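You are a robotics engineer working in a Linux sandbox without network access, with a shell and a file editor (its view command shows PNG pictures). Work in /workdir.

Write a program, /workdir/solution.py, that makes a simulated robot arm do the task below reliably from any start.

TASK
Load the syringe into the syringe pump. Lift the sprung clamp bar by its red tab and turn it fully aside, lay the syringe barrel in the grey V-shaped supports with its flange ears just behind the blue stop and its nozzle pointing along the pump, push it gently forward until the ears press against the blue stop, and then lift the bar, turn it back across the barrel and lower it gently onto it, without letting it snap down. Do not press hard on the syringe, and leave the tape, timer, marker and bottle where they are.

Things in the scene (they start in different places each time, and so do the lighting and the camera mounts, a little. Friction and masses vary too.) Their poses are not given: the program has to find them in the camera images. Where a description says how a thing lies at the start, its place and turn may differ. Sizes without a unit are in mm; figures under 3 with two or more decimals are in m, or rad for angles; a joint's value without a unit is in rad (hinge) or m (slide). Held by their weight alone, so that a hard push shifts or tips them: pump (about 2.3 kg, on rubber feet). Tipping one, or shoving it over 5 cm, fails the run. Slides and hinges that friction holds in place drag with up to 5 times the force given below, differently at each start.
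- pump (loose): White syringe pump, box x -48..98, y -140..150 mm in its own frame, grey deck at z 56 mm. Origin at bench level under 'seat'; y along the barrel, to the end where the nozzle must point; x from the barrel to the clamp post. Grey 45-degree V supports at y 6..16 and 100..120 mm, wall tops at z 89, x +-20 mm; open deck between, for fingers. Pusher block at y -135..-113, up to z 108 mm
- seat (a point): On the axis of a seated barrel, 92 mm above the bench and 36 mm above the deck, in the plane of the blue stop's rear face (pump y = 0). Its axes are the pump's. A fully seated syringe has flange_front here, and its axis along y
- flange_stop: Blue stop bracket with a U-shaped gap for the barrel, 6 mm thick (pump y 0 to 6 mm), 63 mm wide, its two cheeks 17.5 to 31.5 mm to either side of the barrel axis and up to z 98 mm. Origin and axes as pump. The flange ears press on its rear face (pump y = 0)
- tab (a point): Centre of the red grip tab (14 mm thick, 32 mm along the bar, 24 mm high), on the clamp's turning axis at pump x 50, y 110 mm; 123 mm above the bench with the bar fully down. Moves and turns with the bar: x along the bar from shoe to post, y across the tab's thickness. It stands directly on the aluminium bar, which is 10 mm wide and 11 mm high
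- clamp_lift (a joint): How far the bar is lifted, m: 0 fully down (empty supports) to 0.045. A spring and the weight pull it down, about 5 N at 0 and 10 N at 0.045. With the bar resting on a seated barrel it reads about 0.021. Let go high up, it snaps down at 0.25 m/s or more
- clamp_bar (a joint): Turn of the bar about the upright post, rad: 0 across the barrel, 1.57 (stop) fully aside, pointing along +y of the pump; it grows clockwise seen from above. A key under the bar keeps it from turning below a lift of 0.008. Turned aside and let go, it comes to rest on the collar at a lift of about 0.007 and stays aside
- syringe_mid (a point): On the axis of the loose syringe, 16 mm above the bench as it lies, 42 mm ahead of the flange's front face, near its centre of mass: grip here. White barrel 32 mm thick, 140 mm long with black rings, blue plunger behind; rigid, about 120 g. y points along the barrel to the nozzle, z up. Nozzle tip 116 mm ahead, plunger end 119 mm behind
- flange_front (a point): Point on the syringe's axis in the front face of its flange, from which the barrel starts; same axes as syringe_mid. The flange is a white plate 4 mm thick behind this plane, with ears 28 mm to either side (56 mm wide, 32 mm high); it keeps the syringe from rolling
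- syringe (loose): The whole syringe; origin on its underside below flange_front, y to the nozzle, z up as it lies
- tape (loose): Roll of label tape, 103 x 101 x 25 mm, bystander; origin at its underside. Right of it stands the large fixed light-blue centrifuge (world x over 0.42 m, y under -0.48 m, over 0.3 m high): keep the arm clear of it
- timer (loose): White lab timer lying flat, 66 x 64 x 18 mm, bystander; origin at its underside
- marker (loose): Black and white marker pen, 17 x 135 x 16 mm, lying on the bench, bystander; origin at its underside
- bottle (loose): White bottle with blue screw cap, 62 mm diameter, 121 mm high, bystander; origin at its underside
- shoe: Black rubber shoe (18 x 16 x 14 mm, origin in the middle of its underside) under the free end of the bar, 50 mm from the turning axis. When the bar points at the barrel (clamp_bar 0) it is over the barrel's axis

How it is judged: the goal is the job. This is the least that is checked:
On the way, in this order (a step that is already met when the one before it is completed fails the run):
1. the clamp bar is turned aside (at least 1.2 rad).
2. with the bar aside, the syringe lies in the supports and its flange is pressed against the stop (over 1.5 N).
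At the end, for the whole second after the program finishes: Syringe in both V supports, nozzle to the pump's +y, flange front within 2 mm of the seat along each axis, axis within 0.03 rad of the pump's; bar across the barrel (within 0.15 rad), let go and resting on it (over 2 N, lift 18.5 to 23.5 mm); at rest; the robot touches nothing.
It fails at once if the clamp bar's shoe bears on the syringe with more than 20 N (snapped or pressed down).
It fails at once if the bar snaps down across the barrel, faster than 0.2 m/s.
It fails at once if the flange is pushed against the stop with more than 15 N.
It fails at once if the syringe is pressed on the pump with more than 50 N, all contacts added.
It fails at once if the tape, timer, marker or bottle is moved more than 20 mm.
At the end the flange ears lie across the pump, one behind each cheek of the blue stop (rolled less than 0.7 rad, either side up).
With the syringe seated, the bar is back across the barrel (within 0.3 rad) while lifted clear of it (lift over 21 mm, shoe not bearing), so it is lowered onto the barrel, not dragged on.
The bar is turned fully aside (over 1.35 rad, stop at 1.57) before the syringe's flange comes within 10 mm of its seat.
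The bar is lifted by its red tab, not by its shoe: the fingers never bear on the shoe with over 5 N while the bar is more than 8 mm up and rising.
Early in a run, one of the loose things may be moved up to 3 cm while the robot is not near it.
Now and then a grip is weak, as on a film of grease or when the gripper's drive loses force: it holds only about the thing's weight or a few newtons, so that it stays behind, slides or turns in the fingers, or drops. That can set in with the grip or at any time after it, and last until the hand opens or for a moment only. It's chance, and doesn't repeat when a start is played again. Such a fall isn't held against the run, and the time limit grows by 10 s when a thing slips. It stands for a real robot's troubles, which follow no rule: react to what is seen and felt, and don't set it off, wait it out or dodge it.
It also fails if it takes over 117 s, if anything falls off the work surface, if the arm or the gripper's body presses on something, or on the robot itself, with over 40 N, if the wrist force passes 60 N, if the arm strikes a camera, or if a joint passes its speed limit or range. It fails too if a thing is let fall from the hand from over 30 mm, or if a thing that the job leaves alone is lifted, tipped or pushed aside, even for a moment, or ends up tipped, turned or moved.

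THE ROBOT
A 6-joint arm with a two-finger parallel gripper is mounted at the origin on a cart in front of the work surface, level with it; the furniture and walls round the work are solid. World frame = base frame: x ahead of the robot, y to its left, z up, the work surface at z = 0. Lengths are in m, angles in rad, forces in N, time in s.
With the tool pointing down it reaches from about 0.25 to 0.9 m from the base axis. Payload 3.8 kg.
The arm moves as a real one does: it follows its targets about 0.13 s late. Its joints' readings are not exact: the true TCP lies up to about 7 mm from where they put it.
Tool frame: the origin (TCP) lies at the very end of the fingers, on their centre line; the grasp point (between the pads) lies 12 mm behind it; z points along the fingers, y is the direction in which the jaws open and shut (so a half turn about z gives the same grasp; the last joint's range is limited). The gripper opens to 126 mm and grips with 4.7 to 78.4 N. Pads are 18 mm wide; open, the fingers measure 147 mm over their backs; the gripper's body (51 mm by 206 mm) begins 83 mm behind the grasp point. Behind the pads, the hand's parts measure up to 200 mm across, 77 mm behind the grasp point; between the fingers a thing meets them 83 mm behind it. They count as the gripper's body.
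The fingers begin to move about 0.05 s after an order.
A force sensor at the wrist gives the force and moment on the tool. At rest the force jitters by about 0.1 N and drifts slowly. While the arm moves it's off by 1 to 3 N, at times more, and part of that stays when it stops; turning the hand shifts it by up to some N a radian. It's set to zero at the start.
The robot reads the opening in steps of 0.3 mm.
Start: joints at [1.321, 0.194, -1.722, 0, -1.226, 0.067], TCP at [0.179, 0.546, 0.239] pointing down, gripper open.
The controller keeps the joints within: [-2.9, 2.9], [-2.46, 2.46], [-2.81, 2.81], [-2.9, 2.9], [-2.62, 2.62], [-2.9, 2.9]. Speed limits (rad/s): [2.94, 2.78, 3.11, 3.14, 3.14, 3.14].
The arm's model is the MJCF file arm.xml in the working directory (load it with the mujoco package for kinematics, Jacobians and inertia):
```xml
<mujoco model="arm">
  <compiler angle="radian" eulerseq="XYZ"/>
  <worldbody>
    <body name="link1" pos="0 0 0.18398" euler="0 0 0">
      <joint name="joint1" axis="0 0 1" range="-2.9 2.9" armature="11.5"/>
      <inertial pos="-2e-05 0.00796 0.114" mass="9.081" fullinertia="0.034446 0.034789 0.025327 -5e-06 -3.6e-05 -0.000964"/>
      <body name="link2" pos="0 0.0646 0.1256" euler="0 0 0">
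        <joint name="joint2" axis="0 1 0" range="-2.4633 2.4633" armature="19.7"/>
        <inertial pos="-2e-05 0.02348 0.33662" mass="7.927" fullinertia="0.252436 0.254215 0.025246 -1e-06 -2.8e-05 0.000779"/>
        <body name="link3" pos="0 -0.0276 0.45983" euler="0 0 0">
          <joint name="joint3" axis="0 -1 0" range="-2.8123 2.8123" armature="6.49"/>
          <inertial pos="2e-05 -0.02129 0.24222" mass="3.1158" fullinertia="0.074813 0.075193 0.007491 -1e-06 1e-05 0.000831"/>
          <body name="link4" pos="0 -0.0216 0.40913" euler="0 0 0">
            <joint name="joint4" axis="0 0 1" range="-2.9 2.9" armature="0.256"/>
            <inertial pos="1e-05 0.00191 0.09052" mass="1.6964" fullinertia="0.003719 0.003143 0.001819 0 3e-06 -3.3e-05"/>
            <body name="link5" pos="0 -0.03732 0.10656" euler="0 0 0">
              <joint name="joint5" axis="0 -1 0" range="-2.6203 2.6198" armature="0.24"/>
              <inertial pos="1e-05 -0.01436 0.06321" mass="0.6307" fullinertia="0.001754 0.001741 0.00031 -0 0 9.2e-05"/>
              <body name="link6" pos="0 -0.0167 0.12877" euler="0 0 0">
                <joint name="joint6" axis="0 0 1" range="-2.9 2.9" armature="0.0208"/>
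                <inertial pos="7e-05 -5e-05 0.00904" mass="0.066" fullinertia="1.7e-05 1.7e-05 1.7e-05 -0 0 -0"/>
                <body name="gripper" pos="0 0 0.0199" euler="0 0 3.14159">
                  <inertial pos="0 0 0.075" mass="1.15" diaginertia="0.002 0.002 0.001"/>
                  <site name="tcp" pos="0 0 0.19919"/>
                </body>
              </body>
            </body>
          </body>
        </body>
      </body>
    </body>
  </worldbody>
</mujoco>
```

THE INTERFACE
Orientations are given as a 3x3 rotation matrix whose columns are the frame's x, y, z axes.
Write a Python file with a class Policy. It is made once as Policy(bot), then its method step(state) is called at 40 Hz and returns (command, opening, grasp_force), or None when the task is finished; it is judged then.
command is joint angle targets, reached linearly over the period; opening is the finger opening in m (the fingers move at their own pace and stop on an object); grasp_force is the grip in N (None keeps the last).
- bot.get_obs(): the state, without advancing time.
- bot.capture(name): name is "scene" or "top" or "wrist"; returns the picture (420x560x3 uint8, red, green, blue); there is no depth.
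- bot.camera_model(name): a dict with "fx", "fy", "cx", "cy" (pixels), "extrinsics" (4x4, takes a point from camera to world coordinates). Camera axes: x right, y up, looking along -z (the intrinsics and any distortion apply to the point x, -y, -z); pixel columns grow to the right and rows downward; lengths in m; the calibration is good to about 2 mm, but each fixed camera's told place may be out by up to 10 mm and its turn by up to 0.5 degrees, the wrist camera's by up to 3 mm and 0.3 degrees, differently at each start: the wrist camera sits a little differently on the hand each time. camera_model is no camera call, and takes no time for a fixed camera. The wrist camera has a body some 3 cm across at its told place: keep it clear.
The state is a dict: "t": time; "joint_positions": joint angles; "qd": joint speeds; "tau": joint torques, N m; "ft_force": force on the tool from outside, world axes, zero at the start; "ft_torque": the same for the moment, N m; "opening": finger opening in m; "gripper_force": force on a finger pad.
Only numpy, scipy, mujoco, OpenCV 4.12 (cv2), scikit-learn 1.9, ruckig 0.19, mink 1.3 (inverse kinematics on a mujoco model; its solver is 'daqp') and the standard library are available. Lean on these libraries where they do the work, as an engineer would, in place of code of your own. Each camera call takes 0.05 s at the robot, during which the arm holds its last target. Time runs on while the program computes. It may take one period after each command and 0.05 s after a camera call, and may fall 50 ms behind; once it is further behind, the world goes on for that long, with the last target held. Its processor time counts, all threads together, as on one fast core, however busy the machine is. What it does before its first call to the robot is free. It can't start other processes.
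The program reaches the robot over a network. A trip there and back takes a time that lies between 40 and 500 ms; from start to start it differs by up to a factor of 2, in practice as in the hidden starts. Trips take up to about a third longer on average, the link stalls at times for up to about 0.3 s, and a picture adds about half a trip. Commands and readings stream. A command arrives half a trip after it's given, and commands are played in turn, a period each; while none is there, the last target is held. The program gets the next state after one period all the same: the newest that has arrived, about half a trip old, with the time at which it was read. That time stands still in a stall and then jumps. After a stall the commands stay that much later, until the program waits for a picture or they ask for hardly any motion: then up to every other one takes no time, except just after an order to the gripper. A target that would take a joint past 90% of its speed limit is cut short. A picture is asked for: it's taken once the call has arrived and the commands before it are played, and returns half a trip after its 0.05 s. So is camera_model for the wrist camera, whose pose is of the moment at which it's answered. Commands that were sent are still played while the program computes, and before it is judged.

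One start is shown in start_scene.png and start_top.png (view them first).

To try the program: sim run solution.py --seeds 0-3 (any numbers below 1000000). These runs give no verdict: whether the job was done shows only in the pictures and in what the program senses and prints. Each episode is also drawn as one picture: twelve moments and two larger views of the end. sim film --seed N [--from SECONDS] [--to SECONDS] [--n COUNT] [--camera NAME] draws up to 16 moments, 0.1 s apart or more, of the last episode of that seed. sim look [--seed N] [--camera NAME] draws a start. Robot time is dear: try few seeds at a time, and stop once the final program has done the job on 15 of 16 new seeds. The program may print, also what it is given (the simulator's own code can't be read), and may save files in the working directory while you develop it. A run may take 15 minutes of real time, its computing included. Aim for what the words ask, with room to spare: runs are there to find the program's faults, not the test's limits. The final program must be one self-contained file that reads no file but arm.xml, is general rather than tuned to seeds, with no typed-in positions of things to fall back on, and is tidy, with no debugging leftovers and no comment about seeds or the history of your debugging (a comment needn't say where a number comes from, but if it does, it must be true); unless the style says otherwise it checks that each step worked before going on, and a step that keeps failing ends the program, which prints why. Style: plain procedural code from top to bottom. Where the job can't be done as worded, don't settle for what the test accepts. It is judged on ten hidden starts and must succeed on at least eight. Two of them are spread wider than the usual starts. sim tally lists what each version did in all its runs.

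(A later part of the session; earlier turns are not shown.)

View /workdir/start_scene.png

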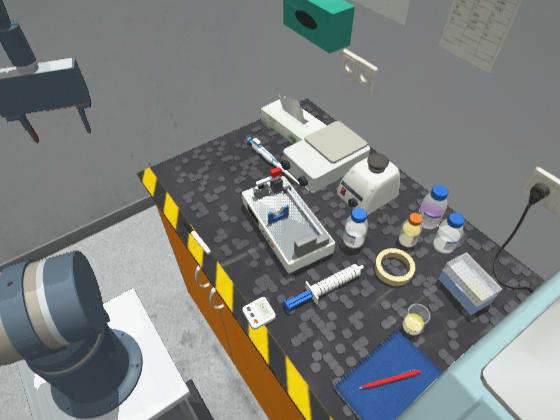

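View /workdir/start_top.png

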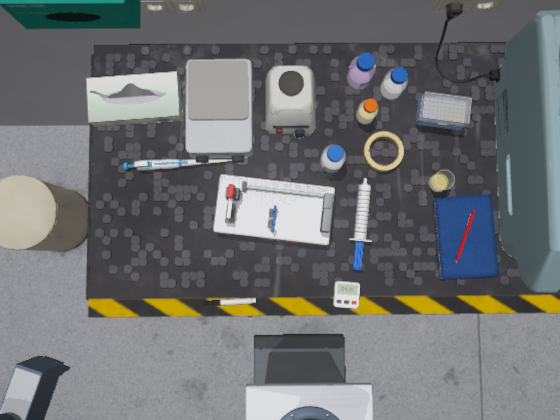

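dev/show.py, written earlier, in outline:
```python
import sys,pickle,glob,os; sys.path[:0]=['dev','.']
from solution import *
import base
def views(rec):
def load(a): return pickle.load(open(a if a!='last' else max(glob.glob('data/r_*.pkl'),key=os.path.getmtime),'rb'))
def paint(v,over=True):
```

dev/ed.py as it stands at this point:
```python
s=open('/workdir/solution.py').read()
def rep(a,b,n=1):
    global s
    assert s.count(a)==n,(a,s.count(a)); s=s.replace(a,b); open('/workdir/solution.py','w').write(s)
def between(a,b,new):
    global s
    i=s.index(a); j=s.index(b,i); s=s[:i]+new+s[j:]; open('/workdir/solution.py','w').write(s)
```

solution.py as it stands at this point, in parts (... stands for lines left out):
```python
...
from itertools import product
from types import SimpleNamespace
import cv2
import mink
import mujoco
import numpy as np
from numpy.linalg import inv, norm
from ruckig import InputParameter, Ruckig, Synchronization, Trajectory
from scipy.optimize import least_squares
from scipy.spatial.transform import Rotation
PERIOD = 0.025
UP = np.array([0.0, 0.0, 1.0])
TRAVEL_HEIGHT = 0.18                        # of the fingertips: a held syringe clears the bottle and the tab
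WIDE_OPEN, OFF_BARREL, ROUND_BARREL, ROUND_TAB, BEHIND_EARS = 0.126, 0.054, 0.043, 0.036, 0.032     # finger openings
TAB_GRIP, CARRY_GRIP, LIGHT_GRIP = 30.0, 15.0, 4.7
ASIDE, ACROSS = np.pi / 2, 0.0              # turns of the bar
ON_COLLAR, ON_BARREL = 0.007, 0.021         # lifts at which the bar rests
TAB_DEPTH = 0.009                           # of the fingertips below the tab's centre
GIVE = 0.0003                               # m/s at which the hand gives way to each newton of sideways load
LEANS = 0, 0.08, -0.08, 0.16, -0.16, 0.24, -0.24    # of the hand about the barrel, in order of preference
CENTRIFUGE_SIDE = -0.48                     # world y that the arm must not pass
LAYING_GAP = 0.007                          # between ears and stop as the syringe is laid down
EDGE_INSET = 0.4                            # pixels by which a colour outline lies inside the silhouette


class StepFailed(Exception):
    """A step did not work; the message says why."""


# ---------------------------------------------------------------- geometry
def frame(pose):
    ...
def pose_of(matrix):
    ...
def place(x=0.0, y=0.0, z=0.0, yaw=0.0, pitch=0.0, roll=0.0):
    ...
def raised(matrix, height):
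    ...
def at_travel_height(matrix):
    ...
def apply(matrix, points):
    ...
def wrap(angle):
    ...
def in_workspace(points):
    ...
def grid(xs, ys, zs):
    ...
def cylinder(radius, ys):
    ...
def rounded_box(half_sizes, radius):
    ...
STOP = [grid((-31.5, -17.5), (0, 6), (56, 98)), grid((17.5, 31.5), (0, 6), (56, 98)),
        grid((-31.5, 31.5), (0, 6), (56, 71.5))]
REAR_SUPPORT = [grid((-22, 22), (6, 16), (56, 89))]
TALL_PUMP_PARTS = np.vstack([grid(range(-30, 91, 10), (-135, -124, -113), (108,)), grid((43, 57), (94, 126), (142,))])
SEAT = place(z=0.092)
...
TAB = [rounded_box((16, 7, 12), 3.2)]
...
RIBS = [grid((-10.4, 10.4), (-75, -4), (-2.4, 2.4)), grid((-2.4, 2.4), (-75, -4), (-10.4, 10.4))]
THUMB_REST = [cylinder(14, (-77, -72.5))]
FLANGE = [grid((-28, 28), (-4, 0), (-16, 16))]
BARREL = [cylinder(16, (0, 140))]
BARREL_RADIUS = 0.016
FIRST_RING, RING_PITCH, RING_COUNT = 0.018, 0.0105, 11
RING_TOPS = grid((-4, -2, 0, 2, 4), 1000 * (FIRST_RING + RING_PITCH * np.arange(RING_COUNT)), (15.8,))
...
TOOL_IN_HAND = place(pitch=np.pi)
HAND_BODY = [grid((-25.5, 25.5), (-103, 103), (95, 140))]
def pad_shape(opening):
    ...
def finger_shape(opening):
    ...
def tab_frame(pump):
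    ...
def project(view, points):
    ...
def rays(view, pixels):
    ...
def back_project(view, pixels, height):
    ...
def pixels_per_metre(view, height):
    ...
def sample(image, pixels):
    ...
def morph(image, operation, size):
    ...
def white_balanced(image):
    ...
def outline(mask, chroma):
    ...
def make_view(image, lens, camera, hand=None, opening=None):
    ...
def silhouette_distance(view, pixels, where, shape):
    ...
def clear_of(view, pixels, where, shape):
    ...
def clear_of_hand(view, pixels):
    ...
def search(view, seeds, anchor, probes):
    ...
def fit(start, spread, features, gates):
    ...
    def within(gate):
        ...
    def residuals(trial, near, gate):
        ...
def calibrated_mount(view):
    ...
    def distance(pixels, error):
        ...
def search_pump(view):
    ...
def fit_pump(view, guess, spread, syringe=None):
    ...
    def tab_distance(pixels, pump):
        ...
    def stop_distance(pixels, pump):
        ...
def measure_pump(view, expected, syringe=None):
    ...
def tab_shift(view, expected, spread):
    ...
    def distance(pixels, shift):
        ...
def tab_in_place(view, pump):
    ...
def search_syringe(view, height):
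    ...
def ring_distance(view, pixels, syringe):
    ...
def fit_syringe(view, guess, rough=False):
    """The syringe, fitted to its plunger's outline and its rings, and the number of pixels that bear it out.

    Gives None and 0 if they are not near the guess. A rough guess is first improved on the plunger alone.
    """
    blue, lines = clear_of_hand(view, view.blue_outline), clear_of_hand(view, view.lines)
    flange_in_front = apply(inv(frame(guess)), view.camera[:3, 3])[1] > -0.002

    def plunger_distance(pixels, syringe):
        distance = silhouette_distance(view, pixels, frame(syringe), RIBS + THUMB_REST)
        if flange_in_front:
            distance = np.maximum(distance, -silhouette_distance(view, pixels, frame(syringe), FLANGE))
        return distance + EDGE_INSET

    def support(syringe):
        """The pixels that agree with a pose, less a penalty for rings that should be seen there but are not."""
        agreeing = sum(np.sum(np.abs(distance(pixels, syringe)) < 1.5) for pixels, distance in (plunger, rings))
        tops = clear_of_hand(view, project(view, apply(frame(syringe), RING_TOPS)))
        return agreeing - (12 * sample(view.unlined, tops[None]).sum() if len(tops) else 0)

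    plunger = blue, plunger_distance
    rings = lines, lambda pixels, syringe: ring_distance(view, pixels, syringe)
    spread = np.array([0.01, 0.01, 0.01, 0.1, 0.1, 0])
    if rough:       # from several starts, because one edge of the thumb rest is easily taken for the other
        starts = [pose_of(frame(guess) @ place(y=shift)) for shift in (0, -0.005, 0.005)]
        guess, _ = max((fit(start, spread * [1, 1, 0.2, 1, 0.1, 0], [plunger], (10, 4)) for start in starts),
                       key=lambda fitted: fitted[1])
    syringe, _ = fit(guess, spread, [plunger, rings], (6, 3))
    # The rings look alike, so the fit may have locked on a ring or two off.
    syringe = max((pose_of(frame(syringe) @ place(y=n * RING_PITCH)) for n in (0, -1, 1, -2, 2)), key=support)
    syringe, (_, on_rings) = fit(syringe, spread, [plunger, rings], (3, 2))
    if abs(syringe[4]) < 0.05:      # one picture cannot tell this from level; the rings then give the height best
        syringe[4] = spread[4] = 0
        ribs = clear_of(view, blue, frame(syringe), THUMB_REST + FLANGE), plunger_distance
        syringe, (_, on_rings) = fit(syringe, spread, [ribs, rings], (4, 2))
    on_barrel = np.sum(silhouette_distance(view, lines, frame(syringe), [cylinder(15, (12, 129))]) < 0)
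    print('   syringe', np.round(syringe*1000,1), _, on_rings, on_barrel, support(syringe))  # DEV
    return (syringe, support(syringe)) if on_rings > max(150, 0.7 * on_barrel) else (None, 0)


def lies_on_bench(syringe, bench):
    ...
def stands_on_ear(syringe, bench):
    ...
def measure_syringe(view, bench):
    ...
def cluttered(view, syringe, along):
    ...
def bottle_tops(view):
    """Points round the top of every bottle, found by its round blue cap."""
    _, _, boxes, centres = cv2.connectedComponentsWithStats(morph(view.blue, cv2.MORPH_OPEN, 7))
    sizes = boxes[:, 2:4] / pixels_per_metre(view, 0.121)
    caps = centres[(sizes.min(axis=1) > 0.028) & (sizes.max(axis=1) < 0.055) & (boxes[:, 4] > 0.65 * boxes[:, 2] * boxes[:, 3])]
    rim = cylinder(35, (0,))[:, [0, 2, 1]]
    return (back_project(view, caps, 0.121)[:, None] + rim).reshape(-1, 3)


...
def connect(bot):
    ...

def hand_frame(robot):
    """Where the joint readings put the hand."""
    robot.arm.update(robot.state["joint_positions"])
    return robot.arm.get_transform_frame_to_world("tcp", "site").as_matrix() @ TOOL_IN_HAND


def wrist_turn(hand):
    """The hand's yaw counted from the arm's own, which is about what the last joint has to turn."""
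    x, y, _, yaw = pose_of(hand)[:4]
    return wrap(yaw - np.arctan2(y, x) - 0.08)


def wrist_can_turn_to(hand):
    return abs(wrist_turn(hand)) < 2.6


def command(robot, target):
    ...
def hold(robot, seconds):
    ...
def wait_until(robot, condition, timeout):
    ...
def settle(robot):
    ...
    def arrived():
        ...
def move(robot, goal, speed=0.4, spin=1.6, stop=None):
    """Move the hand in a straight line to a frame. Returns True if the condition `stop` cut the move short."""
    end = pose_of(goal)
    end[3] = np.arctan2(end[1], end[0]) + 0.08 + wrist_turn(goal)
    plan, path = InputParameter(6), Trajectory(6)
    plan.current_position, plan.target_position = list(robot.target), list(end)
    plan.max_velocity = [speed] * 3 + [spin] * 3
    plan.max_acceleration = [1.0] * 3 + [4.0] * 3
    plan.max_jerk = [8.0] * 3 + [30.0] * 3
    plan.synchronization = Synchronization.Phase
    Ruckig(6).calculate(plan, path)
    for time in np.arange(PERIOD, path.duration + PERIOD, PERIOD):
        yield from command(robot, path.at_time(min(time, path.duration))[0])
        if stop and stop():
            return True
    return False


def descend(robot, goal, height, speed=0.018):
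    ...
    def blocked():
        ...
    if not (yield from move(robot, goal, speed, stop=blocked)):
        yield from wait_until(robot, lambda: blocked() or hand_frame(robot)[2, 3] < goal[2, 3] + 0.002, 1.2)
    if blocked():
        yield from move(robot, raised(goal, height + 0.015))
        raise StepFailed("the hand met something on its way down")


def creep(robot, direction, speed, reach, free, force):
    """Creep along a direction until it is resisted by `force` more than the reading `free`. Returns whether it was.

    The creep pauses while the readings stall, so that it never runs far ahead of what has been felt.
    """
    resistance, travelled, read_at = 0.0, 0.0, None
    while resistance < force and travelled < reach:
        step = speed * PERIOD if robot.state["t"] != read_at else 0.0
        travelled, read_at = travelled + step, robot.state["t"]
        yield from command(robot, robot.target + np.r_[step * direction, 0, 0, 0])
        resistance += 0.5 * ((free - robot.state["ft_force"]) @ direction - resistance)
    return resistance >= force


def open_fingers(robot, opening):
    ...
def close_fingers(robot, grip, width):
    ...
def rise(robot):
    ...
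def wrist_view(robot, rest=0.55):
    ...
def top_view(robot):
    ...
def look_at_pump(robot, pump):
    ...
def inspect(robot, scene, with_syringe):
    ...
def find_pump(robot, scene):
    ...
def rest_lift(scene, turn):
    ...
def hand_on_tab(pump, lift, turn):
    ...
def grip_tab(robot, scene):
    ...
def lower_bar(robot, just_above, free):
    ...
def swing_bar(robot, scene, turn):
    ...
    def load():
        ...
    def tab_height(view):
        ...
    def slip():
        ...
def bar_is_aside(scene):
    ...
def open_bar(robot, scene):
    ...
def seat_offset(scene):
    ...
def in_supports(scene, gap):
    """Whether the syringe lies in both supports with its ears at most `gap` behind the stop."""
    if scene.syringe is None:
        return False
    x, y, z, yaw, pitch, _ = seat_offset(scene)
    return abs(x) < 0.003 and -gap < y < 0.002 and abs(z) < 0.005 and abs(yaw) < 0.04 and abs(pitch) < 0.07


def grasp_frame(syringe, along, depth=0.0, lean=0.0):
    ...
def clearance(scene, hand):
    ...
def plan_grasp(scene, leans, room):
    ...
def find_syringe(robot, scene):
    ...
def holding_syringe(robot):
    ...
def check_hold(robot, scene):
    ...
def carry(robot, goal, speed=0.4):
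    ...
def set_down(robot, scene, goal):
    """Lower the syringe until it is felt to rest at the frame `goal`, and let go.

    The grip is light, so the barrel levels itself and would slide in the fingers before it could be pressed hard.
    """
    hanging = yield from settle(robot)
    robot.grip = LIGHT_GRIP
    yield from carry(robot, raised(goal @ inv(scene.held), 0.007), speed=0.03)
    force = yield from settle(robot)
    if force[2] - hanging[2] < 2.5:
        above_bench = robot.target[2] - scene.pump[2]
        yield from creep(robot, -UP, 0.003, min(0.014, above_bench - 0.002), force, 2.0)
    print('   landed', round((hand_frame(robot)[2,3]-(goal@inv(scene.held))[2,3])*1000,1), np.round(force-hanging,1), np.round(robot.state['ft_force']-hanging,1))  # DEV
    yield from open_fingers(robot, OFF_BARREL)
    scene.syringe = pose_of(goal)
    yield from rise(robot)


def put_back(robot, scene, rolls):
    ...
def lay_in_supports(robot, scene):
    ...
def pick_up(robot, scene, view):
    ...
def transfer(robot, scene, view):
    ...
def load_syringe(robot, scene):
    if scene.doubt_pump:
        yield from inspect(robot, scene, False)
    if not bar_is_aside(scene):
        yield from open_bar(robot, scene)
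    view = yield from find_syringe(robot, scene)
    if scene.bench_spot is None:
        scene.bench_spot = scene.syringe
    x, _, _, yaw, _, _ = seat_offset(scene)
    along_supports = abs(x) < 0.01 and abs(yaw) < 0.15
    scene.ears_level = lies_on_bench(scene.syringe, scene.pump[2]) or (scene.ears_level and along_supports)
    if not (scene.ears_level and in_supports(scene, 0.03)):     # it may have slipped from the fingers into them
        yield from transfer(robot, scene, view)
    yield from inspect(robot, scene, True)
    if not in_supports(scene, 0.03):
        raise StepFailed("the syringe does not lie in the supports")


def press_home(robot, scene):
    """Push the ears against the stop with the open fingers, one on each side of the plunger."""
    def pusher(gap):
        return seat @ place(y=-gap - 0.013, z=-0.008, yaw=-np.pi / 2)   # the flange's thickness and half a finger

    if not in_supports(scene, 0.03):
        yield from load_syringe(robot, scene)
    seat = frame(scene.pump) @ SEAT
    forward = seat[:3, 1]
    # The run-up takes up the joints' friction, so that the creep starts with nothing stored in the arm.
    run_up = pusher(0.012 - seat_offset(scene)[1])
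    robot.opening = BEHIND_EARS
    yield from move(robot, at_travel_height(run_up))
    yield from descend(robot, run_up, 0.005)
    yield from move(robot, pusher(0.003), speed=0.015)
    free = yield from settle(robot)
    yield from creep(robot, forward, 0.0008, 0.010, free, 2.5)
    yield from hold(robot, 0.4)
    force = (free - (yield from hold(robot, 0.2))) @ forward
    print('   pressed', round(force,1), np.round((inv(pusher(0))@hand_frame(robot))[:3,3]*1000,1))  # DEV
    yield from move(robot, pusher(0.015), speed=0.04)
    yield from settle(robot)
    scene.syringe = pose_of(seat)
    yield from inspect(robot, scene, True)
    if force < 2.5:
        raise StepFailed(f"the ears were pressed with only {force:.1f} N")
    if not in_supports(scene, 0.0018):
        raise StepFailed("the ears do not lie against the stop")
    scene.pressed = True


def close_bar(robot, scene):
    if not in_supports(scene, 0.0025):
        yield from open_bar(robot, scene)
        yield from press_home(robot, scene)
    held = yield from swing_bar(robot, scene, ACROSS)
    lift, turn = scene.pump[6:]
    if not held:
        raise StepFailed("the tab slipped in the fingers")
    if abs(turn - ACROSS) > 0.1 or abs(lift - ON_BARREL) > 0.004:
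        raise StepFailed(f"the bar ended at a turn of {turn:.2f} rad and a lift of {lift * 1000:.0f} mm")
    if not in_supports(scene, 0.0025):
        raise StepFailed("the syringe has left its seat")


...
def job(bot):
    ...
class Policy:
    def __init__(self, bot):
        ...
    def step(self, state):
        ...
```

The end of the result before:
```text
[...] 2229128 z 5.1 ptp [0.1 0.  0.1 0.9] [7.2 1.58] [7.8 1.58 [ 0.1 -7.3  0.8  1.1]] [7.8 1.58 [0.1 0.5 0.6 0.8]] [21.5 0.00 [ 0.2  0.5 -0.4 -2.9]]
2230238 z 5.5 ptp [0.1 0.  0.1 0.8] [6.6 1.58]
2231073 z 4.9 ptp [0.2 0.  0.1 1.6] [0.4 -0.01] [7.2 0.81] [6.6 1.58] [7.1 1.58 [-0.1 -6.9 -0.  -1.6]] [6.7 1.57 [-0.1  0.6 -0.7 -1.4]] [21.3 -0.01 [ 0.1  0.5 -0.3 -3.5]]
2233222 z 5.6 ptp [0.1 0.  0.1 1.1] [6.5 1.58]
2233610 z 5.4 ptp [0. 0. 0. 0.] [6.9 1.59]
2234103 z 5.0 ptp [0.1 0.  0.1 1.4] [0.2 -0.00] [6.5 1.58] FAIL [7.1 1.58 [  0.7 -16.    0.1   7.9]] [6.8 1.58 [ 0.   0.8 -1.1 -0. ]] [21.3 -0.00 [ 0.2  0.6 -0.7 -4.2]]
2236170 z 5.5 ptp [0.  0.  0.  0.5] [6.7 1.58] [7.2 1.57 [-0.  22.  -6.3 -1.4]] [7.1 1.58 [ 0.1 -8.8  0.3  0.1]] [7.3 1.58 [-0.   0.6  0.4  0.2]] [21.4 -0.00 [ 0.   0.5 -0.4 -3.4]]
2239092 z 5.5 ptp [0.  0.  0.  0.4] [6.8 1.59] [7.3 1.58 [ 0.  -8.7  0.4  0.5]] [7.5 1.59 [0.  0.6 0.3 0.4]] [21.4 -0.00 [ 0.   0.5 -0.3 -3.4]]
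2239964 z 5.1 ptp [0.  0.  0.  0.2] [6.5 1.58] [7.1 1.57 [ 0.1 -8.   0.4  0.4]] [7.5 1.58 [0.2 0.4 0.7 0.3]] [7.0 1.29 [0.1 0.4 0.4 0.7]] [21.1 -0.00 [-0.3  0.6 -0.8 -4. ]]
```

```bash
cd /workdir && python - <<'E'
import sys,glob; sys.path.insert(0,'dev')
from show import *
for f in sorted(glob.glob('data/r_22[23]*.pkl')):
    L=[l for l in load(f)['log'] if any('press_home' in x for x in l[0])]
    i=[k for k,l in enumerate(L) if any('creep' in x for x in l[0])]
    if not i: continue
    h=base.fk(L[i[0]][1][0])@TOOL_IN_HAND; fw=-h[:3,0]
    F=np.array([-np.array(l[2]['ft_force'])@fw for l in L]); F0=F[i[0]-8:i[0]].mean()
    Fs=np.convolve(F-F0,[.5,.5],'same')
    print(f[-11:-4],'creep %.1fs'%(len(i)/40),'pre %.1f'%(F0-F[i[0]-90:i[0]-70].mean()),' '.join('%.1f'%x for x in Fs[i[-1]-12:i[-1]+48:3]),'max %.1f'%Fs[i[0]:i[-1]+60].max())
E
```

```text
2225477 creep 3.1s pre 0.5 0.8 0.8 1.0 1.0 1.7 6.5 8.2 8.2 8.2 8.2 8.1 8.1 8.1 8.1 8.2 8.2 8.1 8.1 8.0 1.0 max 8.2
2225527 creep 3.2s pre 0.7 0.0 0.9 1.2 1.7 2.4 3.0 4.0 5.0 5.4 5.7 5.6 5.6 5.6 5.6 5.6 5.6 5.6 5.6 5.0 -0.7 max 5.7
2225535 creep 4.2s pre 0.1 0.3 0.3 0.3 0.3 1.7 6.5 6.6 6.6 6.6 6.6 6.6 6.6 6.5 6.5 6.6 6.5 6.6 6.4 6.5 6.7 max 6.7
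2227101 creep 3.0s pre 0.4 -0.0 0.1 0.1 0.0 1.1 5.3 5.1 5.1 5.3 5.2 5.2 5.1 5.1 5.1 5.2 5.3 5.2 5.3 5.3 0.4 max 5.3
2227171 creep 3.5s pre 0.3 0.2 0.2 0.4 0.5 1.8 4.6 4.7 4.8 4.7 4.7 4.7 4.7 4.6 4.5 4.8 4.6 4.5 4.6 4.7 4.7 max 4.9
2227227 creep 3.8s pre 0.3 0.6 0.5 0.6 1.5 2.4 3.2 4.0 5.1 5.8 5.8 5.7 5.7 5.7 5.8 5.7 5.7 5.7 5.7 5.8 -0.7 max 6.2
2227482 creep 3.4s pre 0.5 -0.3 0.7 1.2 1.8 2.5 3.5 4.4 5.4 5.6 5.6 5.6 5.7 5.8 5.6 5.7 5.7 5.7 5.8 3.2 -0.8 max 5.8
2229128 creep 3.6s pre 0.3 -0.1 -0.0 0.1 1.6 2.6 3.5 3.5 3.4 3.7 3.7 3.7 3.6 3.6 3.6 3.7 5.8 6.0 6.0 6.0 4.8 max 6.1
2231073 creep 3.9s pre 0.2 -0.5 0.1 0.2 0.2 1.6 7.5 8.0 8.0 8.0 8.0 7.9 8.0 7.8 7.9 8.0 7.9 7.9 8.0 7.9 8.1 max 8.1
2234103 creep 4.0s pre 0.6 0.2 0.5 1.4 1.9 2.5 3.4 4.1 5.3 6.2 6.6 6.7 6.6 6.7 6.8 6.7 6.7 6.7 6.6 6.7 6.9 max 6.9
2236170 creep 3.6s pre 0.2 -0.1 -0.2 -0.2 -0.2 1.9 6.1 6.1 6.0 6.1 6.0 6.0 6.0 6.1 6.1 6.0 6.0 6.1 6.0 6.0 6.1 max 6.2
2239092 creep 3.4s pre 0.5 -0.9 -0.6 -0.6 -0.6 1.7 6.5 6.7 6.5 6.6 6.6 6.4 6.5 6.5 6.6 6.5 6.5 6.4 6.4 6.4 6.7 max 6.7
2239964 creep 3.3s pre 0.5 0.6 0.7 0.7 0.5 2.7 7.2 7.4 7.7 7.9 8.3 8.4 8.4 8.2 8.4 8.5 8.3 8.3 8.3 8.3 8.2 max 8.5
```

```bash
cd /workdir && python - <<'E'
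import sys; sys.path.insert(0,'dev')
from ed import *
rep('''def wrist_turn(hand):
    """The hand's yaw counted from the arm's own, which is about what the last joint has to turn."""
    x, y, _, yaw = pose_of(hand)[:4]
    return wrap(yaw - np.arctan2(y, x) - 0.08)
''','''def arm_yaw(hand):
    """The first joint's angle for a hand that points down; the links put it 39 mm to the right of the arm's plane."""
    x, y = hand[:2, 3]
    return np.arctan2(y, x) + np.arcsin(0.039 / np.hypot(x, y))


def wrist_turn(hand):
    """The hand's yaw counted from the arm's own, which is about what the last joint has to turn."""
    return wrap(pose_of(hand)[3] - arm_yaw(hand))
''')
rep("end[3] = np.arctan2(end[1], end[0]) + 0.08 + wrist_turn(goal)","end[3] = arm_yaw(goal) + wrist_turn(goal)       # the way round that keeps the last joint within its range")
rep('''    caps = centres[(sizes.min(axis=1) > 0.028) & (sizes.max(axis=1) < 0.055) & (boxes[:, 4] > 0.65 * boxes[:, 2] * boxes[:, 3])]
''','''    filled = boxes[:, 4] / (boxes[:, 2] * boxes[:, 3])
    caps = centres[(sizes.min(axis=1) > 0.028) & (sizes.max(axis=1) < 0.055) & (filled > 0.65)]
''')
rep("max(150, 0.7 * on_barrel)","max(150, 0.62 * on_barrel)")
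rep("in_supports(scene, 0.0018)","in_supports(scene, SEATED_GAP)")
rep("in_supports(scene, 0.0025)","in_supports(scene, SEATED_GAP)",2)
rep("in_supports(scene, 0.03)","in_supports(scene, LOOSE_GAP)",3)
rep("abs(z) < 0.005 and abs(yaw) < 0.04","abs(z) < 0.004 and abs(yaw) < 0.03")
rep('''LAYING_GAP = 0.007                          # between ears and stop as the syringe is laid down
''','''LAYING_GAP = 0.007                          # between ears and stop as the syringe is laid down
LOOSE_GAP, SEATED_GAP = 0.03, 0.0015        # the most that gap may be before and after the push
''')
rep("raised(goal @ inv(scene.held), 0.007), speed=0.03)","raised(goal @ inv(scene.held), 0.006), speed=0.03)")
rep("min(0.014, above_bench","min(0.012, above_bench")
rep('''def creep(robot, direction, speed, reach, free, force):
    """Creep along a direction until it is resisted by `force` more than the reading `free`. Returns whether it was.
''','''def creep(robot, direction, speed, reach, free, force):
    """Creep at most `reach` along a direction, until it is resisted by `force` more than the reading `free`.
''')
rep('''    return resistance >= force
''','')
E
cp solution.py dev/with_prints.py; sed -i '/# DEV$/d' solution.py; awk 'length>120{print FILENAME": "FNR}' solution.py; python -m pyflakes solution.py 2>/dev/null; sed -n '20,40p;455,1100p' solution.py
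```

```text
from scipy.spatial.transform import Rotation

PERIOD = 0.025
UP = np.array([0.0, 0.0, 1.0])
TRAVEL_HEIGHT = 0.18                        # of the fingertips: a held syringe clears the bottle and the tab
WIDE_OPEN, OFF_BARREL, ROUND_BARREL, ROUND_TAB, BEHIND_EARS = 0.126, 0.054, 0.043, 0.036, 0.032     # finger openings
TAB_GRIP, CARRY_GRIP, LIGHT_GRIP = 30.0, 15.0, 4.7
ASIDE, ACROSS = np.pi / 2, 0.0              # turns of the bar
ON_COLLAR, ON_BARREL = 0.007, 0.021         # lifts at which the bar rests
TAB_DEPTH = 0.009                           # of the fingertips below the tab's centre
GIVE = 0.0003                               # m/s at which the hand gives way to each newton of sideways load
LEANS = 0, 0.08, -0.08, 0.16, -0.16, 0.24, -0.24    # of the hand about the barrel, in order of preference
CENTRIFUGE_SIDE = -0.48                     # world y that the arm must not pass
LAYING_GAP = 0.007                          # between ears and stop as the syringe is laid down
LOOSE_GAP, SEATED_GAP = 0.03, 0.0015        # the most that gap may be before and after the push
EDGE_INSET = 0.4                            # pixels by which a colour outline lies inside the silhouette


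class StepFailed(Exception):
    """A step did not work; the message says why."""

    sizes = boxes[:, 2:4] / pixels_per_metre(view, 0.121)
    filled = boxes[:, 4] / (boxes[:, 2] * boxes[:, 3])
    caps = centres[(sizes.min(axis=1) > 0.028) & (sizes.max(axis=1) < 0.055) & (filled > 0.65)]
    rim = cylinder(35, (0,))[:, [0, 2, 1]]
    return (back_project(view, caps, 0.121)[:, None] + rim).reshape(-1, 3)


# ---------------------------------------------------------------- arm and gripper

def connect(bot):
    model = mujoco.MjModel.from_xml_path("arm.xml")
    robot = SimpleNamespace(bot=bot, arm=mink.Configuration(model), limits=[mink.ConfigurationLimit(model)],
                            task=mink.FrameTask("tcp", "site", position_cost=1.0, orientation_cost=0.5),
                            opening=WIDE_OPEN, grip=CARRY_GRIP)
    robot.lens = bot.camera_model("wrist")
    robot.state = bot.get_obs()
    robot.joints = np.array(robot.state["joint_positions"])
    robot.park = hand_frame(robot)
    robot.target = pose_of(robot.park)
    robot.mount = inv(robot.park) @ robot.lens["extrinsics"]
    return robot


def hand_frame(robot):
    """Where the joint readings put the hand."""
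    robot.arm.update(robot.state["joint_positions"])
    return robot.arm.get_transform_frame_to_world("tcp", "site").as_matrix() @ TOOL_IN_HAND


def arm_yaw(hand):
    """The first joint's angle for a hand that points down; the links put it 39 mm to the right of the arm's plane."""
    x, y = hand[:2, 3]
    return np.arctan2(y, x) + np.arcsin(0.039 / np.hypot(x, y))


def wrist_turn(hand):
    """The hand's yaw counted from the arm's own, which is about what the last joint has to turn."""
    return wrap(pose_of(hand)[3] - arm_yaw(hand))


def wrist_can_turn_to(hand):
    return abs(wrist_turn(hand)) < 2.6


def command(robot, target):
    """Aim the hand at a pose for one period."""
    robot.target = np.array(target)
    robot.arm.update(robot.joints)
    robot.task.set_target(mink.SE3.from_matrix(frame(target) @ TOOL_IN_HAND))
    for _ in range(2):
        step = mink.solve_ik(robot.arm, [robot.task], 1.0, "daqp", damping=1e-9, limits=robot.limits)
        robot.arm.integrate_inplace(step, 1.0)
    robot.joints = robot.arm.q.copy()
    robot.state = yield robot.joints, robot.opening, robot.grip


def hold(robot, seconds):
    """Stay put. Returns the mean wrist force meanwhile."""
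    forces = []
    for _ in range(round(seconds / PERIOD)):
        robot.state = yield robot.joints, robot.opening, robot.grip
        forces.append(robot.state["ft_force"])
    return np.mean(forces, axis=0)


def wait_until(robot, condition, timeout):
    for _ in range(round(timeout / PERIOD)):
        if condition():
            return
        yield from hold(robot, PERIOD)


def settle(robot):
    """Wait until the readings show that the arm has arrived. Returns the wrist force at rest."""
    def arrived():
        return np.abs(robot.state["joint_positions"] - robot.joints).max() < 0.005 and norm(robot.state["qd"]) < 0.02

    yield from wait_until(robot, arrived, 1.5)
    return (yield from hold(robot, 0.2))


def move(robot, goal, speed=0.4, spin=1.6, stop=None):
    """Move the hand in a straight line to a frame. Returns True if the condition `stop` cut the move short."""
    end = pose_of(goal)
    end[3] = arm_yaw(goal) + wrist_turn(goal)       # the way round that keeps the last joint within its range
    plan, path = InputParameter(6), Trajectory(6)
    plan.current_position, plan.target_position = list(robot.target), list(end)
    plan.max_velocity = [speed] * 3 + [spin] * 3
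    plan.max_acceleration = [1.0] * 3 + [4.0] * 3
    plan.max_jerk = [8.0] * 3 + [30.0] * 3
    plan.synchronization = Synchronization.Phase
    Ruckig(6).calculate(plan, path)
    for time in np.arange(PERIOD, path.duration + PERIOD, PERIOD):
        yield from command(robot, path.at_time(min(time, path.duration))[0])
        if stop and stop():
            return True
    return False


def descend(robot, goal, height, speed=0.018):
    """Come down slowly on a frame from a height above it, backing off if the hand meets anything."""
    def blocked():
        return robot.state["ft_force"][2] - free[2] > 5

    free = yield from hold(robot, 0.1)
    yield from move(robot, raised(goal, height + 0.015))
    yield from move(robot, raised(goal, height), speed=0.06)
    if not (yield from move(robot, goal, speed, stop=blocked)):
        yield from wait_until(robot, lambda: blocked() or hand_frame(robot)[2, 3] < goal[2, 3] + 0.002, 1.2)
    if blocked():
        yield from move(robot, raised(goal, height + 0.015))
        raise StepFailed("the hand met something on its way down")


def creep(robot, direction, speed, reach, free, force):
    """Creep at most `reach` along a direction, until it is resisted by `force` more than the reading `free`.

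    The creep pauses while the readings stall, so that it never runs far ahead of what has been felt.
    """
    resistance, travelled, read_at = 0.0, 0.0, None
    while resistance < force and travelled < reach:
        step = speed * PERIOD if robot.state["t"] != read_at else 0.0
        travelled, read_at = travelled + step, robot.state["t"]
        yield from command(robot, robot.target + np.r_[step * direction, 0, 0, 0])
        resistance += 0.5 * ((free - robot.state["ft_force"]) @ direction - resistance)


def open_fingers(robot, opening):
    robot.opening, robot.grip = opening, CARRY_GRIP
    yield from wait_until(robot, lambda: robot.state["opening"] > opening - 0.002, 2.0)


def close_fingers(robot, grip, width):
    """Grip a thing of a known width; let go again if it is not held as it should be."""
    robot.opening, robot.grip = 0.0, grip
    yield from wait_until(robot, lambda: robot.state["gripper_force"] > 0.8 * grip, 1.5)
    yield from hold(robot, 0.1)
    opening, force = robot.state["opening"], robot.state["gripper_force"]
    if abs(opening - width) > 0.003 or force < 0.5 * grip:
        yield from open_fingers(robot, max(width, opening) + 0.01)
        raise StepFailed(f"the fingers closed to {opening * 1000:.0f} mm with {force:.0f} N, "
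                         f"not to {width * 1000:.0f} mm with {grip:.0f} N")


def rise(robot):
    """Go straight up to the travel height."""
    if robot.target[2] < TRAVEL_HEIGHT:
        yield from move(robot, at_travel_height(frame(robot.target)))


def wrist_view(robot, rest=0.55):
    yield from hold(robot, rest)
    image = robot.bot.capture("wrist")
    robot.state = robot.bot.get_obs()
    hand = hand_frame(robot)
    return make_view(image, robot.lens, hand @ robot.mount, hand, robot.state["opening"])


def top_view(robot):
    lens = robot.bot.camera_model("top")
    return make_view(robot.bot.capture("top"), lens, np.array(lens["extrinsics"]))


# ---------------------------------------------------------------- the pump and its bar

def look_at_pump(robot, pump):
    """A wrist view of the stop and the tab, with the hand already turned as the tab is."""
    aside = pump[7] > ASIDE / 2
    spot = place(0, 0.075, yaw=-ASIDE) if aside else place(-0.01, -0.015)
    yield from rise(robot)
    robot.opening = WIDE_OPEN
    yield from move(robot, at_travel_height(frame(pump) @ spot))
    return (yield from wrist_view(robot))


def inspect(robot, scene, with_syringe):
    """Measure the pump, its bar and, once that should be in it, the syringe."""
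    view = yield from look_at_pump(robot, scene.pump)
    syringe = None
    if with_syringe:
        syringe = None if scene.syringe is None else fit_syringe(view, scene.syringe)[0]
        scene.syringe = syringe = measure_syringe(view, scene.pump[2]) if syringe is None else syringe
    scene.pump, scene.doubt_pump = measure_pump(view, scene.pump, syringe), False


def find_pump(robot, scene):
    yield from move(robot, robot.park)
    rough = search_pump(top_view(robot))
    view = yield from look_at_pump(robot, np.r_[rough, 0, ACROSS])
    robot.mount = calibrated_mount(view)
    view.camera = view.hand @ robot.mount
    scene.pump = fit_pump(view, np.r_[search_pump(view), 0, ACROSS], (0.01, 0.01, 0.003, 0.03, 0, 0, 0, 0.02))
    if scene.pump is None:
        raise StepFailed("the pump's tab and stop cannot be made out")


def rest_lift(scene, turn):
    """The highest lift at which the bar can come to rest at a turn."""
    if scene.pressed and turn < 1.05:
        return ON_BARREL
    return ON_COLLAR if turn > 0.1 else 0.0


def hand_on_tab(pump, lift, turn):
    return tab_frame(np.r_[pump[:6], lift, turn]) @ place(z=-TAB_DEPTH)


def grip_tab(robot, scene):
    """Take hold of the tab, after a last look from just above it. Returns the wrist force from before the grip."""
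    grasp = hand_on_tab(scene.pump, *scene.pump[6:])
    robot.opening = ROUND_TAB
    try:
        yield from move(robot, raised(grasp, 0.036))
        if not tab_in_place((yield from wrist_view(robot, 0.3)), scene.pump):
            raise StepFailed("the tab is no longer where it was seen")
        yield from descend(robot, grasp, 0.005)
        free = yield from settle(robot)
        yield from close_fingers(robot, TAB_GRIP, 0.014)
    except StepFailed:
        yield from inspect(robot, scene, scene.pressed)
        raise
    return free


def lower_bar(robot, just_above, free):
    """Lower the held bar to the hand frame `just_above` its rest, then creep on until the rest takes its load.

    The grip is light for the creep, so the tab would slide in the fingers before the shoe could be pressed down hard.
    """
    yield from move(robot, just_above, speed=0.045)
    # A sideways load holds the arm well short of its target, and it would lunge once that eased. So give way to it.
    for _ in range(round(4.0 / PERIOD)):
        if hand_frame(robot)[2, 3] < just_above[2, 3] + 0.001:
            break
        sideways = (robot.state["ft_force"] - free)[:2]
        yield from command(robot, robot.target + np.r_[GIVE * PERIOD * sideways, 0, 0, 0, 0])
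    robot.grip = LIGHT_GRIP
    hanging = yield from hold(robot, 0.2)
    if free[2] - hanging[2] > 4:
        yield from creep(robot, -UP, 0.0013, 0.02, hanging, 3.0)


def swing_bar(robot, scene, turn):
    """Lift the bar by its tab, turn it, lower it on to its rest, and look at it. Returns whether the grip held."""
    def load():
        return free[2] - robot.state["ft_force"][2]

    def tab_height(view):
        shift = tab_shift(view, view.hand @ place(z=TAB_DEPTH), (0, 0, 0.01))
        return None if shift is None else shift[2]

    def slip():
        """How far the tab has slid down in the fingers; infinite if the bar no longer hangs from them."""
        height = tab_height((yield from wrist_view(robot)))
        if robot.state["opening"] < 0.012 or load() < 4:
            return np.inf
        return 0.0 if height is None or gripped_at is None else max(gripped_at - height, 0.0)

    free = yield from grip_tab(robot, scene)
    gripped_at = tab_height((yield from wrist_view(robot, PERIOD)))
    # Lifts are counted from where the hand has taken hold; the bar's rests are known better than a picture tells them.
    pump = scene.pump.copy()
    lift = min(rest_lift(scene, pump[7]), pump[6] + 0.003)
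    pump[2] += hand_frame(robot)[2, 3] - hand_on_tab(pump, lift, 0)[2, 3]

    # The bar is carried well above its rest, because the joints' friction may swallow half of that height.
    carry_lift = max(rest_lift(scene, turn), lift) + 0.017
    yield from move(robot, hand_on_tab(pump, carry_lift, pump[7]), speed=0.04)
    slipped = yield from slip()
    cut_short = True
    while cut_short and slipped < 0.005:
        cut_short = yield from move(robot, hand_on_tab(pump, carry_lift, turn), spin=0.8, stop=lambda: load() < 3)
        slipped = yield from slip()

    reached = wrap(pump[3] - robot.target[3])
    if slipped < np.inf:
        just_above = min(carry_lift, rest_lift(scene, reached) + slipped + 0.0025)
        yield from lower_bar(robot, hand_on_tab(pump, just_above, reached), free)
    yield from open_fingers(robot, ROUND_TAB)
    scene.pump[6:] = rest_lift(scene, reached), reached
    yield from inspect(robot, scene, scene.pressed)
    return slipped < 0.005


def bar_is_aside(scene):
    return scene.pump[7] > ASIDE - 0.08


def open_bar(robot, scene):
    held = yield from swing_bar(robot, scene, ASIDE)
    if not bar_is_aside(scene):
        raise StepFailed(f"the bar is turned only {scene.pump[7]:.2f} rad" + ("" if held else ": its tab slipped"))


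# ---------------------------------------------------------------- the syringe

def seat_offset(scene):
    """The syringe's pose in the seat's frame."""
    return pose_of(inv(frame(scene.pump) @ SEAT) @ frame(scene.syringe))


def in_supports(scene, gap):
    """Whether the syringe lies in both supports with its ears at most `gap` behind the stop."""
    if scene.syringe is None:
        return False
    x, y, z, yaw, pitch, _ = seat_offset(scene)
    return abs(x) < 0.003 and -gap < y < 0.002 and abs(z) < 0.004 and abs(yaw) < 0.03 and abs(pitch) < 0.07


def grasp_frame(syringe, along, depth=0.0, lean=0.0):
    """The hand on the barrel: with its camera over the plunger if the wrist can turn so far, else over the nozzle."""
    axis = frame(syringe) @ place(y=along)
    side = -1 if wrist_can_turn_to(axis @ place(yaw=-np.pi / 2)) else 1
    return axis @ place(roll=lean) @ place(z=-depth, yaw=side * np.pi / 2)


def clearance(scene, hand):
    """The room, up to an ample 6 mm, that the hand's body and the wrist have from pump, bottles and centrifuge."""
    obstacles = np.vstack([apply(frame(scene.pump), TALL_PUMP_PARTS), scene.bottles])
    x, y, z = apply(inv(hand), obstacles).T
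    body = np.max([np.abs(x) - 0.026, np.abs(y) - 0.103, 0.093 - z], axis=0).min()
    wrist = apply(hand, [0, 0, 0.35])[1] - 0.08 - CENTRIFUGE_SIDE
    return min(body, wrist, 0.006)


def plan_grasp(scene, leans, room):
    """The grasp with the first of `leans` that keeps clear of things, and that lean.

    The lower finger reaches at most `room` below the barrel's axis.
    """
    grasps = [(grasp_frame(scene.syringe, scene.grip_spots[0], min(0.011, room - 0.03 * abs(lean)), lean), lean)
              for lean in leans]
    return max(grasps, key=lambda grasp: clearance(scene, grasp[0]))


def find_syringe(robot, scene):
    """Measure the syringe from right above it. Returns that view."""
    if scene.syringe is None:
        if scene.bench_spot is not None:    # it was dropped, and may lie under the arm
            yield from move(robot, robot.park)
        top = top_view(robot)
        scene.syringe, scene.bottles = search_syringe(top, BARREL_RADIUS), bottle_tops(top)
    robot.opening = WIDE_OPEN
    for _ in range(2):
        if scene.syringe is None:
            break
        above = at_travel_height(grasp_frame(np.r_[scene.syringe[:4], 0, 0], 0.044))
        if not in_workspace(apply(above, HAND_BODY[0])).all():
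            scene.syringe = None
            raise StepFailed("the syringe lies where the arm cannot safely reach it")
        yield from move(robot, above)
        view = yield from wrist_view(robot)
        scene.syringe = measure_syringe(view, scene.pump[2])
        if scene.syringe is not None and norm(apply(frame(scene.syringe), [0, 0.044, 0])[:2] - above[:2, 3]) < 0.05:
            break
    if scene.syringe is None:
        raise StepFailed("the syringe is not to be seen")
    return view


def holding_syringe(robot):
    return robot.opening == 0 and robot.state["opening"] > 0.027


def check_hold(robot, scene):
    """Look at the syringe in the hand and update where it sits there. Returns the view."""
    view = yield from wrist_view(robot)
    if not holding_syringe(robot):
        raise StepFailed("the syringe slipped out of the fingers")
    syringe, _ = fit_syringe(view, pose_of(view.hand @ scene.held))
    if syringe is None:
        raise StepFailed("the syringe has shifted in the fingers")
    before, scene.held = scene.held, inv(view.hand) @ frame(syringe)
    shift = pose_of(inv(before) @ scene.held)
    if abs(shift[1]) > 0.006 or abs(shift[4]) > 0.1 or apply(scene.held, [0, 0.044, 0])[2] < 0.002:
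        raise StepFailed("the syringe is sliding in the fingers")
    return view


def carry(robot, goal, speed=0.4):
    if (yield from move(robot, goal, speed, stop=lambda: not holding_syringe(robot))):
        raise StepFailed("the syringe slipped out of the fingers")


def set_down(robot, scene, goal):
    """Lower the syringe until it is felt to rest at the frame `goal`, and let go.

    The grip is light, so the barrel levels itself and would slide in the fingers before it could be pressed hard.
    """
    hanging = yield from settle(robot)
    robot.grip = LIGHT_GRIP
    yield from carry(robot, raised(goal @ inv(scene.held), 0.006), speed=0.03)
    force = yield from settle(robot)
    if force[2] - hanging[2] < 2.5:
        above_bench = robot.target[2] - scene.pump[2]
        yield from creep(robot, -UP, 0.003, min(0.012, above_bench - 0.002), force, 2.0)
    yield from open_fingers(robot, OFF_BARREL)
    scene.syringe = pose_of(goal)
    yield from rise(robot)


def put_back(robot, scene, rolls):
    """Return the held syringe to where it first lay, either way round, with the first of `rolls` that has room."""
    to_hand = inv(scene.held)
    goals = [frame(scene.bench_spot) @ way_round @ place(z=0.016 * abs(roll), roll=roll)
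             for roll in rolls for way_round in (place(), place(y=0.081, yaw=np.pi))]
    goal = max((goal for goal in goals if wrist_can_turn_to(goal @ to_hand)),
               key=lambda goal: clearance(scene, goal @ to_hand))
    yield from rise(robot)
    yield from carry(robot, at_travel_height(goal @ to_hand))
    yield from carry(robot, raised(goal @ to_hand, 0.02), speed=0.15)
    yield from set_down(robot, scene, goal)


def lay_in_supports(robot, scene):
    """Carry the held syringe over and lay it down, checking it high above the seat and again just above it."""
    goal = frame(scene.pump) @ SEAT @ place(y=-LAYING_GAP)
    over_plunger = scene.held[0, 3] > 0     # the camera then sees the tab only from a little further along
    lookout = goal @ place(-0.008, 0.035) if over_plunger else goal
    yield from carry(robot, at_travel_height(lookout @ inv(scene.held)))
    view = yield from check_hold(robot, scene)
    if not tab_in_place(view, scene.pump):
        scene.doubt_pump = True
        raise StepFailed("the pump or its bar has moved")
    yield from carry(robot, at_travel_height(goal @ inv(scene.held)))
    yield from carry(robot, raised(goal @ inv(scene.held), 0.025), speed=0.15)
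    yield from check_hold(robot, scene)
    yield from set_down(robot, scene, goal)


def pick_up(robot, scene, view):
    """Grip the barrel. Returns the rolls with which it may be put back."""
    scene.grip_spots.sort(key=lambda along: cluttered(view, scene.syringe, along))
    strayed = norm(scene.syringe[:3] - scene.bench_spot[:3]) > 0.008
    wary = strayed or cluttered(view, scene.syringe, scene.grip_spots[0])
    if stands_on_ear(scene.syringe, scene.pump[2]):
        grasp, lean = plan_grasp(scene, (0.4, -0.4), 0.020)
        rolls = [-2 * lean]     # put back leaning the other way, it topples on to its flat side
    else:
        grasp, _ = plan_grasp(scene, LEANS, 0.013)
        rolls = LEANS
    robot.opening = ROUND_BARREL
    yield from move(robot, at_travel_height(grasp))
    try:
        yield from descend(robot, grasp, 0.024, 0.005 if wary else 0.018)
    except StepFailed:
        scene.grip_spots.append(scene.grip_spots.pop(0))
        raise
    yield from settle(robot)
    yield from close_fingers(robot, CARRY_GRIP, 2 * BARREL_RADIUS)
    scene.held = inv(grasp) @ frame(scene.syringe)
    return rolls


def transfer(robot, scene, view):
    """Take the syringe to the supports. If that goes wrong while it is still held, put it back."""
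    rolls = yield from pick_up(robot, scene, view)
    grasp = frame(robot.target)
    try:
        yield from carry(robot, raised(grasp, 0.025), speed=0.1)
        yield from check_hold(robot, scene)
        scene.syringe = None
        yield from carry(robot, at_travel_height(grasp), speed=0.25)
        if not scene.ears_level:
            raise StepFailed("the syringe may have rolled, so it is laid flat on the bench first")
        yield from lay_in_supports(robot, scene)
    except StepFailed:
        if holding_syringe(robot):
            yield from put_back(robot, scene, rolls)
        elif robot.target[2] > scene.pump[2] + 0.12:    # too long a fall to land as it was held
            scene.ears_level = False
        raise


def load_syringe(robot, scene):
    if scene.doubt_pump:
        yield from inspect(robot, scene, False)
    if not bar_is_aside(scene):
        yield from open_bar(robot, scene)
    view = yield from find_syringe(robot, scene)
    if scene.bench_spot is None:
        scene.bench_spot = scene.syringe
    x, _, _, yaw, _, _ = seat_offset(scene)
    along_supports = abs(x) < 0.01 and abs(yaw) < 0.15
    scene.ears_level = lies_on_bench(scene.syringe, scene.pump[2]) or (scene.ears_level and along_supports)
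    if not (scene.ears_level and in_supports(scene, LOOSE_GAP)):     # it may have slipped from the fingers into them
        yield from transfer(robot, scene, view)
    yield from inspect(robot, scene, True)
    if not in_supports(scene, LOOSE_GAP):
        raise StepFailed("the syringe does not lie in the supports")


def press_home(robot, scene):
    """Push the ears against the stop with the open fingers, one on each side of the plunger."""
    def pusher(gap):
        return seat @ place(y=-gap - 0.013, z=-0.008, yaw=-np.pi / 2)   # the flange's thickness and half a finger

    if not in_supports(scene, LOOSE_GAP):
        yield from load_syringe(robot, scene)
    seat = frame(scene.pump) @ SEAT
    forward = seat[:3, 1]
    # The run-up takes up the joints' friction, so that the creep starts with nothing stored in the arm.
    run_up = pusher(0.012 - seat_offset(scene)[1])
    robot.opening = BEHIND_EARS
    yield from move(robot, at_travel_height(run_up))
    yield from descend(robot, run_up, 0.005)
    yield from move(robot, pusher(0.003), speed=0.015)
    free = yield from settle(robot)
    yield from creep(robot, forward, 0.0008, 0.010, free, 2.5)
    yield from hold(robot, 0.4)
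    force = (free - (yield from hold(robot, 0.2))) @ forward
    yield from move(robot, pusher(0.015), speed=0.04)
    yield from settle(robot)
    scene.syringe = pose_of(seat)
    yield from inspect(robot, scene, True)
    if force < 2.5:
        raise StepFailed(f"the ears were pressed with only {force:.1f} N")
    if not in_supports(scene, SEATED_GAP):
        raise StepFailed("the ears do not lie against the stop")
    scene.pressed = True


def close_bar(robot, scene):
    if not in_supports(scene, SEATED_GAP):
        yield from open_bar(robot, scene)
        yield from press_home(robot, scene)
    held = yield from swing_bar(robot, scene, ACROSS)
    lift, turn = scene.pump[6:]
    if not held:
        raise StepFailed("the tab slipped in the fingers")
    if abs(turn - ACROSS) > 0.1 or abs(lift - ON_BARREL) > 0.004:
        raise StepFailed(f"the bar ended at a turn of {turn:.2f} rad and a lift of {lift * 1000:.0f} mm")
    if not in_supports(scene, SEATED_GAP):
        raise StepFailed("the syringe has left its seat")


# ---------------------------------------------------------------- the job

def job(bot):
    robot = connect(bot)
    scene = SimpleNamespace(pump=None, syringe=None, bottles=None, bench_spot=None, held=None,
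                            grip_spots=[0.044, 0.060, 0.076], ears_level=False, doubt_pump=False, pressed=False)
    for step, tries in ((find_pump, 3), (open_bar, 4), (load_syringe, 5), (press_home, 3), (close_bar, 4)):
        name = step.__name__.replace("_", " ")
        for _ in range(tries):
            try:
                yield from step(robot, scene)
                print(f"{robot.state['t']:5.1f} s  {name}: done")
                break
            except StepFailed as failure:
                print(f"{robot.state['t']:5.1f} s  {name}: {failure}")
                yield from rise(robot)
        else:
            print(f"Giving up: '{name}' failed {tries} times, for the reasons above.")
            return
    print("The syringe is loaded and clamped.")


class Policy:
    def __init__(self, bot):
        self.commands = job(bot)
        self.started = False

    def step(self, state):
        try:
            order = self.commands.send(state if self.started else None)
        except StopIteration:
            return None
        self.started = True
        return order
```

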